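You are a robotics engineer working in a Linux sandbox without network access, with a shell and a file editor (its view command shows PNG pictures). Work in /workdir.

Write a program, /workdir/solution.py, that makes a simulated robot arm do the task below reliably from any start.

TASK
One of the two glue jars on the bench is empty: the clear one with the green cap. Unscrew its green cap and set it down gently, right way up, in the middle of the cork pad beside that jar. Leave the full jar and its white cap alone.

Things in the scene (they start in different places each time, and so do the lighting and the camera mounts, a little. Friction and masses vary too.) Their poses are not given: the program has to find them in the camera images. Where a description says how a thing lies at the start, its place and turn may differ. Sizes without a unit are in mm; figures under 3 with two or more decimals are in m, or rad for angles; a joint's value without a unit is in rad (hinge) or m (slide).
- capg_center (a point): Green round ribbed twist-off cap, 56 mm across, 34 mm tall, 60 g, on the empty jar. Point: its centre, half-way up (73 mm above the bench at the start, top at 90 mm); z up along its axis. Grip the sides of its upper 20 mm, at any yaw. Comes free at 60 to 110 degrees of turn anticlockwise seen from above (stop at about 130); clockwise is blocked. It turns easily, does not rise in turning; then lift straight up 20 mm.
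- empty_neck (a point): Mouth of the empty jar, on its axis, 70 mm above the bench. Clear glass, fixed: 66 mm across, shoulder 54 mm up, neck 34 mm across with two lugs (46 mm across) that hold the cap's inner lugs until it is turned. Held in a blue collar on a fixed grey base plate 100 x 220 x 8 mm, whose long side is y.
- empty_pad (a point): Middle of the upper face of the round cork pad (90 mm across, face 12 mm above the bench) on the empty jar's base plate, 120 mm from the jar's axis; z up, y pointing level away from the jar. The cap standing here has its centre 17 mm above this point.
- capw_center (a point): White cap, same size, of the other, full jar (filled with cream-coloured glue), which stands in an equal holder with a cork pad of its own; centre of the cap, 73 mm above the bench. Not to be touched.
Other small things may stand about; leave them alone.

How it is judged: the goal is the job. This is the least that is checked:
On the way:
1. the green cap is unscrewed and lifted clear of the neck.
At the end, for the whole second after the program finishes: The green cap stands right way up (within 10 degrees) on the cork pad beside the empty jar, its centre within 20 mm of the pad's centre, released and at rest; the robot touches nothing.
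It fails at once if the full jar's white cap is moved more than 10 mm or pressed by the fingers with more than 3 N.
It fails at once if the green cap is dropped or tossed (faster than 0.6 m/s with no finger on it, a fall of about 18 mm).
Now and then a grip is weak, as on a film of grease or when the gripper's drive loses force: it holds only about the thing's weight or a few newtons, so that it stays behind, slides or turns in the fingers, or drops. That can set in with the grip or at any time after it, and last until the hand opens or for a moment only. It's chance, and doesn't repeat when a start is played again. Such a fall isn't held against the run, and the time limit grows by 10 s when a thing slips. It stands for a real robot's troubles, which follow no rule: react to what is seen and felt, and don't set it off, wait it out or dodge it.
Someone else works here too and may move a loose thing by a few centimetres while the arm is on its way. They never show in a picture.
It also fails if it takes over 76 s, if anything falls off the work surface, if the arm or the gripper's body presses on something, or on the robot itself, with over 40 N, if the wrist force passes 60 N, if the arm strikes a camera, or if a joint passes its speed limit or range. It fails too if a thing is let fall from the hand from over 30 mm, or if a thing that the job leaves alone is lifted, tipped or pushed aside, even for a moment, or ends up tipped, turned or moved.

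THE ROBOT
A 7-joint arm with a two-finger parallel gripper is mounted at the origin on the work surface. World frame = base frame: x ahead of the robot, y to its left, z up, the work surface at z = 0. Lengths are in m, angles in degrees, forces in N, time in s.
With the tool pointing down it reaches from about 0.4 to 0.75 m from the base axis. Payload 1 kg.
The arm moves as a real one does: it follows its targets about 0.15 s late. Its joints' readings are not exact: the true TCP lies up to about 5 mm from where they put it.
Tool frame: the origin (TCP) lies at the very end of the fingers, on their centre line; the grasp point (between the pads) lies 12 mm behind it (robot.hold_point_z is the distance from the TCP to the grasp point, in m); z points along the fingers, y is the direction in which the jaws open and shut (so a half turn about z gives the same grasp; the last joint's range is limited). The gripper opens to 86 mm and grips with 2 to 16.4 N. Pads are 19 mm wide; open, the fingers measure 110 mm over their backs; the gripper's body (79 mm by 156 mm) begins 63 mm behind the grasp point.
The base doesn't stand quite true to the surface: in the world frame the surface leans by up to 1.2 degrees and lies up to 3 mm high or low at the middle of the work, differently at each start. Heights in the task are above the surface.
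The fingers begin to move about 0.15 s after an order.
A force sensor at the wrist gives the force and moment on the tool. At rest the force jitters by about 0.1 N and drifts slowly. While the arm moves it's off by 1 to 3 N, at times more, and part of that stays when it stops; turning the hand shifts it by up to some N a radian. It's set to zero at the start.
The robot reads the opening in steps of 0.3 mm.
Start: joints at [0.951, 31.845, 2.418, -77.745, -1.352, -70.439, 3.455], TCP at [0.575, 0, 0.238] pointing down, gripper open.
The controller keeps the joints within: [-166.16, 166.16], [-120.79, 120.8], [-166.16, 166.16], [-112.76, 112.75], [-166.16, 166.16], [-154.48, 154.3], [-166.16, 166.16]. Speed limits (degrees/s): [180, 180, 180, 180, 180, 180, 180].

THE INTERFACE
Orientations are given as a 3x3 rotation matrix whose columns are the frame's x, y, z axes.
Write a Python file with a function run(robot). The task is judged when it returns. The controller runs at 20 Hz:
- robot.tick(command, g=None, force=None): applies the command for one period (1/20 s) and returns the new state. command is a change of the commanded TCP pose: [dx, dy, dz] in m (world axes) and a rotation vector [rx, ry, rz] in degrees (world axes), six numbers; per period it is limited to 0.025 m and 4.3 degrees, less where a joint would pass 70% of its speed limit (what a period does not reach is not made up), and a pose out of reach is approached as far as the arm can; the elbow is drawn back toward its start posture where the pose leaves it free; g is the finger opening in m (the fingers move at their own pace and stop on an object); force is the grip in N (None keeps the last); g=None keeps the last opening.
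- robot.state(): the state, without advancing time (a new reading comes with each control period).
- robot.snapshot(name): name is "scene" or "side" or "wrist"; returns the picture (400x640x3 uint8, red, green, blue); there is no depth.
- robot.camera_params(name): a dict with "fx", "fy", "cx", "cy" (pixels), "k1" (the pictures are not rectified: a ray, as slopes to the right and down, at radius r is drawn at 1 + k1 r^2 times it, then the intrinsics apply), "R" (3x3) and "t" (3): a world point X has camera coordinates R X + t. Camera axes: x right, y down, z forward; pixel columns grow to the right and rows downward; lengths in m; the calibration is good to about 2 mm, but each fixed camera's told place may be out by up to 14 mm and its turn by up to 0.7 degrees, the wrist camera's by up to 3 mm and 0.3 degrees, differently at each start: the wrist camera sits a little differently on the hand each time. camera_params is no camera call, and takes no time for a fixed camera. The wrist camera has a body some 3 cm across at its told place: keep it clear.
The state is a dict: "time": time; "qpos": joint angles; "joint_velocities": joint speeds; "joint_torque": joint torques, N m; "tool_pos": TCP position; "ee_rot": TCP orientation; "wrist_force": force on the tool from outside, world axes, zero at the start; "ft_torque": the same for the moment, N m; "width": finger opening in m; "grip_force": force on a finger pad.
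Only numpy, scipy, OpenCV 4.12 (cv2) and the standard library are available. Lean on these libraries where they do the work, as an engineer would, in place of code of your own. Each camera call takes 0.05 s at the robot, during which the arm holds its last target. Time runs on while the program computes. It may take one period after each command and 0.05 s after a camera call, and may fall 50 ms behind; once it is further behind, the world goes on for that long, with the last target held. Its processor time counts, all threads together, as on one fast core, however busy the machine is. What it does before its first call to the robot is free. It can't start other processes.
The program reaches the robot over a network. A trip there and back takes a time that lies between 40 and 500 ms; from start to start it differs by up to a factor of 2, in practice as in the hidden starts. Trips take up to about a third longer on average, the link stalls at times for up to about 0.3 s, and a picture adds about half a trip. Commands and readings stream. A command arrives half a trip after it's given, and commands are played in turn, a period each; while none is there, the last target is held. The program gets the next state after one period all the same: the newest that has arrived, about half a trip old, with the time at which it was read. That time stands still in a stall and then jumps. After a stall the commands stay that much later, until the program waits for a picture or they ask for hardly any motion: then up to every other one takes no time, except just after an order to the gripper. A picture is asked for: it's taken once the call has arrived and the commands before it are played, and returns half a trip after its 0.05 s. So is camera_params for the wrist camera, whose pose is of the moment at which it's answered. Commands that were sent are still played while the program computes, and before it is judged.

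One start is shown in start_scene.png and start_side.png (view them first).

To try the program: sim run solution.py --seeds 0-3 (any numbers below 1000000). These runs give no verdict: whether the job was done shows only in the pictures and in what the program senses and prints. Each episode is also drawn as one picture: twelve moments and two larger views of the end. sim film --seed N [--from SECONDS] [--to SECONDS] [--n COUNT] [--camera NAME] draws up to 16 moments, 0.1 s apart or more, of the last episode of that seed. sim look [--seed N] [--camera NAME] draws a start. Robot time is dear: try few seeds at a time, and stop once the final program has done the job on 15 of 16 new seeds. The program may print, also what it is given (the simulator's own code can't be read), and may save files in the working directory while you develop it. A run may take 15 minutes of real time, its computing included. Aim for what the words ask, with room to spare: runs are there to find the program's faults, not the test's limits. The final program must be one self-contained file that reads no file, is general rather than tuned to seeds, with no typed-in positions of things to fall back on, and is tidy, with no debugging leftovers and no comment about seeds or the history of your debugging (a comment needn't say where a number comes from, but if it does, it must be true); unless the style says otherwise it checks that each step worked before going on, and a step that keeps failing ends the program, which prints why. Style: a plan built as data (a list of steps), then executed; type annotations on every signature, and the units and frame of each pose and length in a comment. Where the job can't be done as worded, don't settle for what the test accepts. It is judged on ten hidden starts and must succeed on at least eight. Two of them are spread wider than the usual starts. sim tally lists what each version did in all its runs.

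View /workdir/start_scene.png

View /workdir/start_side.png

```bash
cd /workdir; ls -la; sim --help; sim run --help; sim look --help; sim film --help; nproc; python3 -V
```

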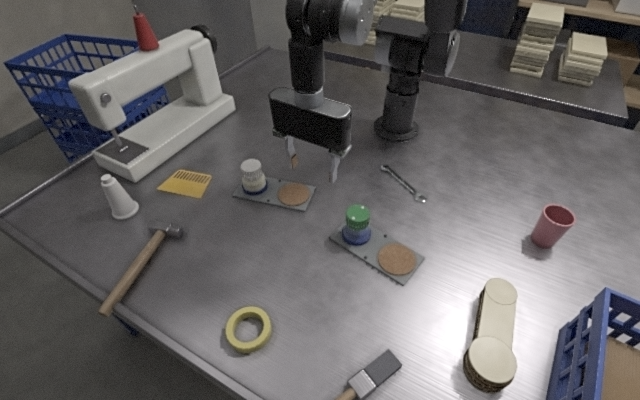

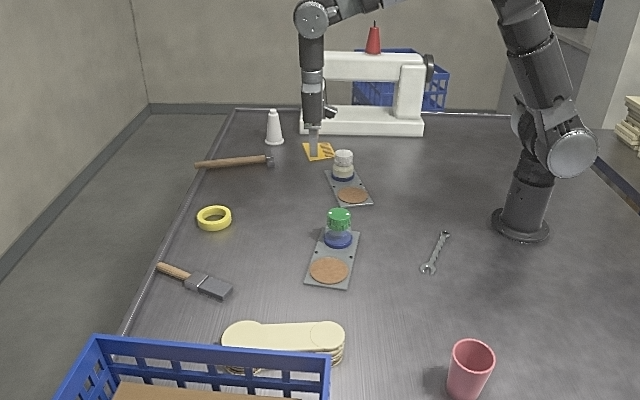

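```text
total 732
drwxr-xr-x  3 agent agent   4096 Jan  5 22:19 .
drwxr-xr-x 23 root  root    4096 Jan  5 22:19 ..
drwxr-xr-x  2 agent agent   4096 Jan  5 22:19 pics
-rw-r--r--  1 agent agent 369574 Jan  1  1970 start_scene.png
-rw-r--r--  1 agent agent 361784 Jan  1  1970 start_side.png
usage: sim [-h] {run,look,film,tally} ...

positional arguments:
  {run,look,film,tally}

options:
  -h, --help            show this help message and exit
usage: sim run [-h] [--seeds SEEDS] [--film] program

positional arguments:
  program

options:
  -h, --help     show this help message and exit
  --seeds SEEDS
  --film
usage: sim look [-h] [--seed SEED] [--camera CAMERA]

options:
  -h, --help       show this help message and exit
  --seed SEED
  --camera CAMERA
usage: sim film [-h] [--seed SEED] [--from START] [--to STOP] [--n N]
                [--camera CAMERA]

options:
  -h, --help       show this help message and exit
  --seed SEED
  --from START
  --to STOP
  --n N
  --camera CAMERA
4
Python 3.13.15
```

```bash
cd /workdir; for s in 0 1 2 3 4 5; do sim look --seed $s; done; sim look --seed 0 --camera wrist; ls pics
```

```text
picture: /workdir/pics/look_1.png
picture: /workdir/pics/look_2.png
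picture: /workdir/pics/look_3.png
picture: /workdir/pics/look_4.png
picture: /workdir/pics/look_5.png
picture: /workdir/pics/look_6.png
picture: /workdir/pics/look_7.png
look_1.png
look_2.png
look_3.png
look_4.png
look_5.png
look_6.png
look_7.png
```

```bash
cd /workdir; python3 -c "
import cv2,numpy as np
I=[cv2.imread(f'pics/look_{i}.png') for i in range(1,8)]
print([i.shape for i in I])
cv2.imwrite('m.png',np.vstack([np.hstack(I[i:i+2]) for i in (0,2,4)]))"
```

View /workdir/m.png

View /workdir/pics/look_7.png

```text
[(400, 640, 3), (400, 640, 3), (400, 640, 3), (400, 640, 3), (400, 640, 3), (400, 640, 3), (400, 640, 3)]
```

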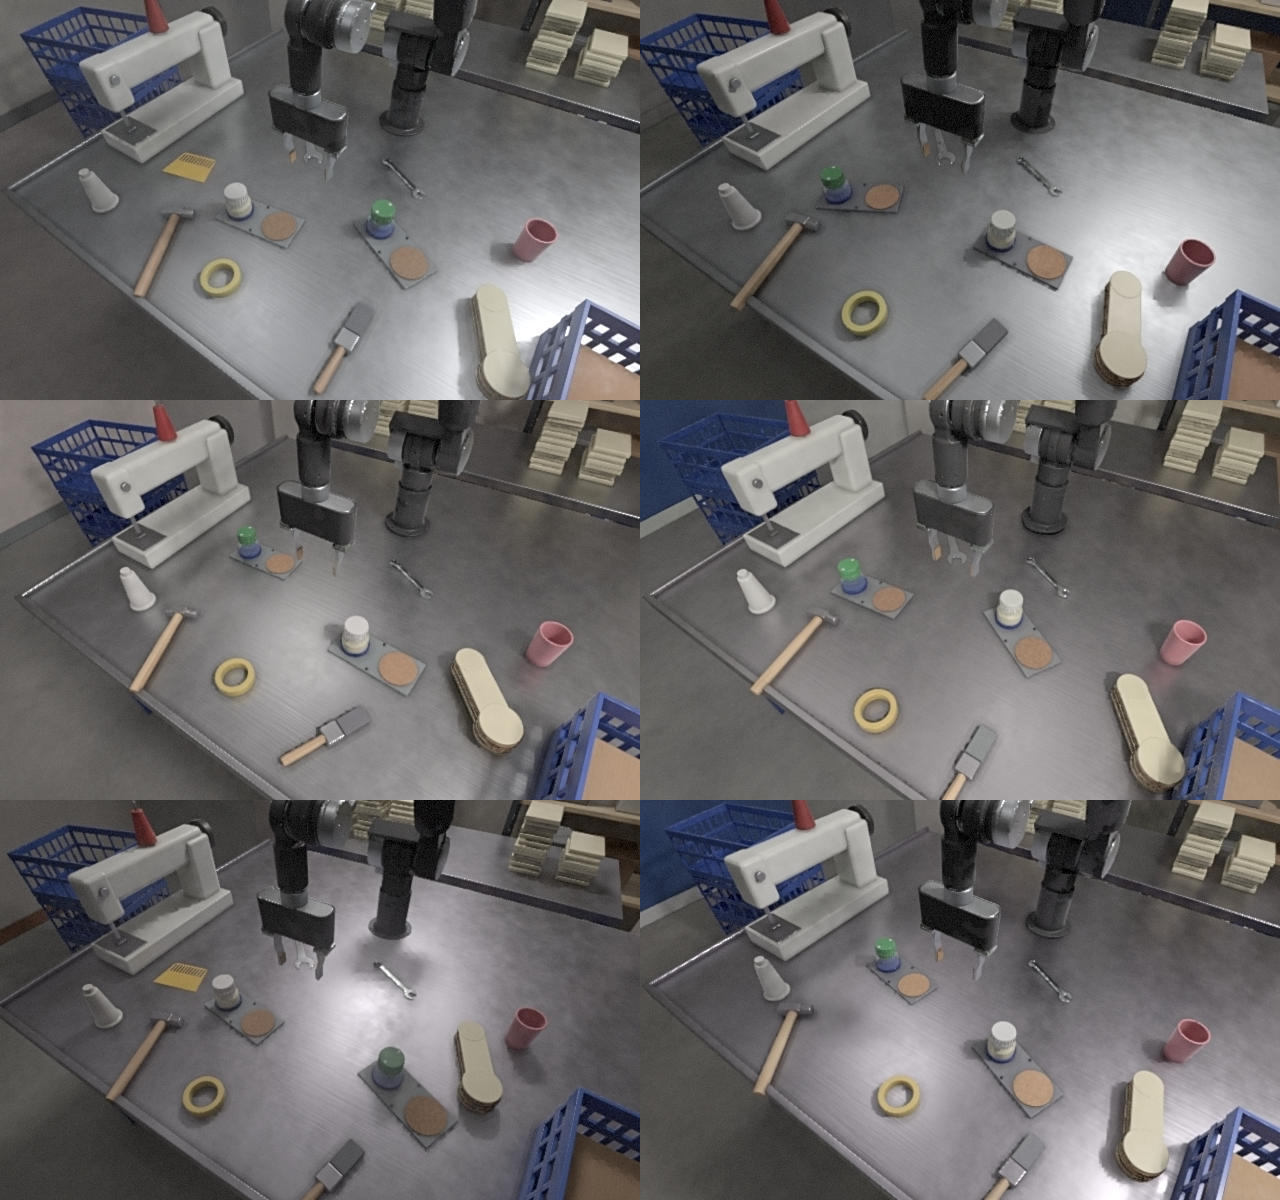

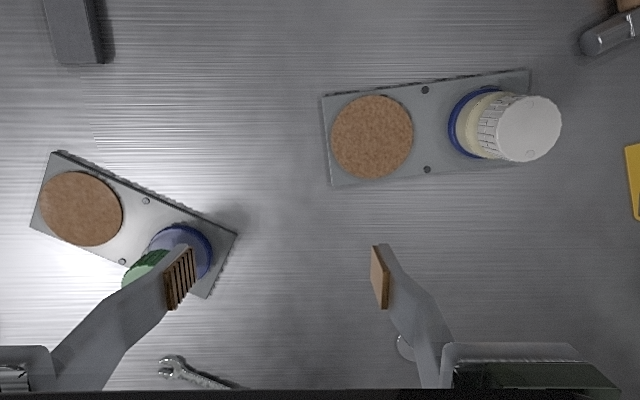

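```bash
cd /workdir; mkdir -p dev; cat > dev/probe.py <<'E'
import numpy as np, cv2, pickle, time
def run(robot):
    np.set_printoptions(precision=4,suppress=True)
    s=robot.state(); print(s, robot.hold_point_z)
    d={'s':s}
    for n in ('scene','side','wrist'):
        im=robot.snapshot(n); p=robot.camera_params(n); d[n]=(im,p)
        print(n,p,-np.array(p['R']).T@np.array(p['t']), robot.state()['time'])
    pickle.dump(d,open('/workdir/dev/p_%d.pkl'%int(d['scene'][0].sum()),'wb'))
E
sim run dev/probe.py --seeds 0; ls dev pics; sim tally
for s in 0 1 2 3 4 5; do sim look --seed $s --camera side; done
```

```text
seed 0: ran (3.29 s)
  peaks (forces smoothed over 0.04 s; joint_speed as a share of its limit): {'wrist_N': 1.56, 'joint_speed': 0.01}
  printed:
    {'time': 0.0, 'qpos': array([  0.9664,  32.4847,   2.5228, -78.2825,  -1.2103, -70.4347,
             3.4559]), 'joint_velocities': array([-0.2789,  0.4377, -0.0704, -0.2718,  0.0637,  0.1201,  0.0125]), 'joint_torque': array([ -0.3535, -29.836 ,  -1.8563,   8.8747,  -0.6538,  -0.0615,
             0.0187]), 'tool_pos': array([0.5705, 0.0017, 0.2288]), 'ee_rot': array([[ 0.9998,  0.0012, -0.0206],
           [ 0.0012, -1.    ,  0.0026],
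           [-0.0206, -0.0026, -0.9998]]), 'wrist_force': array([0., 0., 0.]), 'ft_torque': array([-0.0041, -0.0027, -0.0062]), 'grip_force': 0.0, 'width': 0.08544900000000001} 0.0115
    scene {'fx': 344.06190038712384, 'fy': 344.06190038712384, 'cx': 323.397491582344, 'cy': 204.15475133449294, 'k1': -0.03970757907123454, 'R': array([[-0.5342,  0.845 ,  0.0234],
           [ 0.6314,  0.4172, -0.6536],
           [-0.5621, -0.3344, -0.7564]]), 't': array([ 0.2671, -0.2754,  1.2182])} [1.0013 0.2965 0.7352] 0.3583
    side {'fx': 434.8217311150565, 'fy': 434.8217311150565, 'cx': 328.17381994806624, 'cy': 202.516148868143, 'k1': -0.08978485571444865, 'R': array([[-0.9997,  0.0014,  0.0239],
           [-0.0197,  0.5231, -0.852 ],
           [-0.0137, -0.8523, -0.5229]]), 't': array([0.5302, 0.0744, 1.1838])} [0.5477 0.9692 0.6697] 0.8917
    wrist {'fx': 320.4884921205948, 'fy': 320.4884921205948, 'cx': 317.84760877272765, 'cy': 198.90585249846185, 'k1': 0.012210203323538425, 'R': array([[ 0.0018, -1.    , -0.0004],
           [-0.9602, -0.0018,  0.2794],
           [-0.2794, -0.0001, -0.9602]]), 't': array([-0.0188,  0.5138,  0.5378])} [ 0.6436 -0.0178  0.3728] 1.8
1 run
dev:
p_85824050.pkl
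probe.py

pics:
look_1.png
look_2.png
look_3.png
look_4.png
look_5.png
look_6.png
look_7.png
version 1, dev/probe.py: 1 runs, on seeds 0; peak wrist force 2 N, highest fall 0 mm, largest shift of a thing to be left alone 0 mm
The program as it stands hasn't run.
picture: /workdir/pics/look_8.png
picture: /workdir/pics/look_9.png
picture: /workdir/pics/look_10.png
picture: /workdir/pics/look_11.png
picture: /workdir/pics/look_12.png
picture: /workdir/pics/look_13.png
```

```bash
cd /workdir; python3 -c "
import cv2,numpy as np,pickle,glob
I=[cv2.imread(f'pics/look_{i}.png') for i in range(8,14)]
cv2.imwrite('m.png',np.vstack([np.hstack(I[i:i+2]) for i in (0,2,4)]))
d=pickle.load(open(glob.glob('dev/p_*')[0],'rb'))
s=d['s'];p=d['wrist'][1]
C=-p['R'].T@p['t']
print(s['ee_rot'].T@(C-s['tool_pos']), s['ee_rot'].T@p['R'].T)
"
```

View /workdir/m.png

```text
[ 0.07008876  0.01920071 -0.14550442] [[ 5.42513572e-04 -9.65731130e-01 -2.59544004e-01]
 [ 9.99997284e-01 -6.43174553e-05  2.32956823e-03]
 [-2.26642977e-03 -2.59544563e-01  9.65728473e-01]]
```

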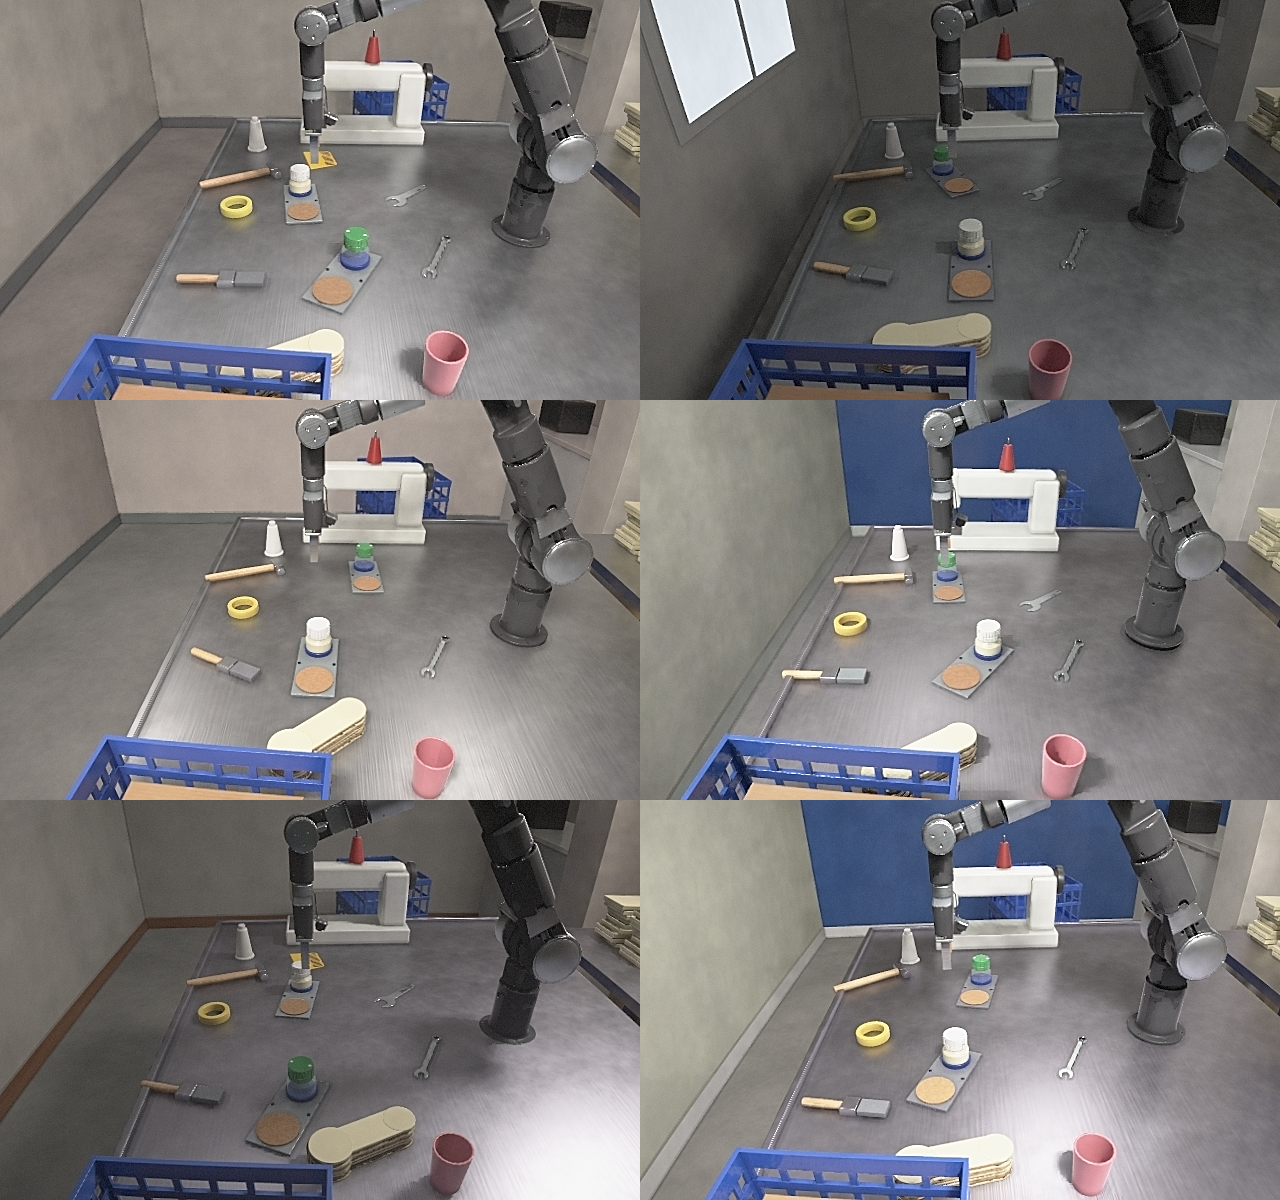

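```bash
cd /workdir; cat > dev/exp1.py <<'E'
import numpy as np, cv2, pickle
from scipy.spatial.transform import Rotation as Ro
L=[];P=[]
def ray(p,uv):
    K=np.array([[p['fx'],0,p['cx']],[0,p['fy'],p['cy']],[0,0,1]])
    n=cv2.undistortPoints(np.array(uv,float).reshape(-1,1,2),K,np.array([p['k1'],0,0,0])).reshape(-1,2)
    return -p['R'].T@p['t'], np.c_[n,np.ones(len(n))]@p['R']
def green(im,p,z):
    h=cv2.cvtColor(cv2.GaussianBlur(im,(3,3),0),cv2.COLOR_RGB2HSV)
    m=cv2.inRange(h,(50,60,25),(85,255,255))
    n,l,st,c=cv2.connectedComponentsWithStats(m); i=1+st[1:,4].argmax()
    o,d=ray(p,c[i]); return o+d[0]*(z-o[2])/d[0,2]
def down(y): return Ro.from_euler('z',y,degrees=True).as_matrix()@np.diag([1,-1,-1.])
def run(robot):
    np.set_printoptions(precision=4,suppress=True)
    s=robot.state(); cmd=[s['tool_pos'].copy(),s['ee_rot'].copy()]; tag=['']
    def tick(c=np.zeros(6),g=None,f=None):
        s=robot.tick(c,g,f); L.append(dict(s,cp=cmd[0].copy(),cR=cmd[1].copy(),tag=tag[0])); return s
    def wait(n,**k):
        for i in range(n): s=tick(**k); k={}
        return s
    def move(p,y,T,stop=None):
        n=int(T*20); dp=p-cmd[0]; dr=Ro.from_matrix(down(y)@cmd[1].T).as_rotvec(degrees=True)
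        u=np.diff((1-np.cos(np.linspace(0,np.pi,n+1)))/2) if stop is None else np.ones(n)/n
        for a in u:
            cmd[0]=cmd[0]+a*dp; cmd[1]=Ro.from_rotvec(a*dr,degrees=True).as_matrix()@cmd[1]
            s=tick(np.r_[a*dp,a*dr])
            if stop and stop(s): return True
    def snap(n):
        im=robot.snapshot(n);p=robot.camera_params(n);s=robot.state();P.append((n,tag[0],im,p,s));return im,p
    try:
        c=green(*snap('scene'),.078); print(c,green(*snap('side'),.078))
        E=[]
        for y in (45,-45):
            tag[0]='look%d'%y
            move(np.r_[c[:2],.15],y,2); s=wait(12); e=green(*snap('wrist'),.08); E.append(e); print(y,e,robot.state()['tool_pos']-cmd[0])
        c=np.mean(E,0); tag[0]='low'
        move(np.r_[c[:2],.105],-45,1); wait(10); e=green(*snap('wrist'),.083); print(e)
        tag[0]='desc';move(np.r_[c[:2],.071],-45,1); wait(10); snap('wrist')
        tag[0]='close';s=wait(30,g=0.04,f=8); snap('wrist'); print(s['width'],s['wrist_force'],s['grip_force'])
        g=cmd[0].copy()
        for a in (30,90,135):
            tag[0]='turn%d'%a;move(g,a-45,2); s=wait(12); snap('wrist'); f0=s['wrist_force'][2]
            tag[0]='lift%d'%a;b=move(g+[0,0,.009],a-45,1.8,lambda s:s['wrist_force'][2]-f0<-5); s=wait(12)
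            print(a,b,s['time'],s['wrist_force'],s['tool_pos']-g,cmd[0]-g); snap('wrist')
            tag[0]='back';move(g,a-45,.6);wait(5)
        tag[0]='turnb';move(g,45,1.5);wait(5)
        tag[0]='liftb';b=move(g+[0,0,.025],45,2.5,lambda s:s['wrist_force'][2]-f0<-8); wait(8); print(b); snap('wrist');snap('side');snap('scene')
    finally:
        pickle.dump((L,P),open('/workdir/dev/exp1.pkl','wb'))
E
sim run dev/exp1.py --seeds 0; python3 -c "import matplotlib"
```

```text
seed 0: ran (40.83 s)
  peaks (forces smoothed over 0.04 s; joint_speed as a share of its limit): {'wrist_N': 19.47, 'joint_speed': 0.35}
  printed:
    [0.448  0.1421 0.078 ] [0.4697 0.1625 0.078 ]
    45 [0.4735 0.1457 0.08  ] [ 0.0047 -0.0016  0.0097]
    -45 [0.47   0.1495 0.08  ] [ 0.0045 -0.0017  0.0097]
    [0.4703 0.1428 0.083 ]
    0.055692000000000005 [ 1.6102 -1.1487  0.4513] 7.987203598022461
    30 True 21.05 [  1.1614   0.4638 -17.0007] [ 0.0023 -0.0015  0.0154] [0.    0.    0.007]
    90 True 27.125 [-7.0295  6.1543 -0.1781] [0.0103 0.0053 0.0164] [0.     0.     0.0003]
    135 True 33.3833 [-13.5846   4.9483   2.3083] [0.0036 0.0043 0.0148] [0.     0.     0.0003]
    True
seed 0 drawn, picture: /workdir/pics/film_2_0.png
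1 run
Traceback (most recent call last):
  File "<string>", line 1, in <module>
    import matplotlib
ModuleNotFoundError: No module named 'matplotlib'
```

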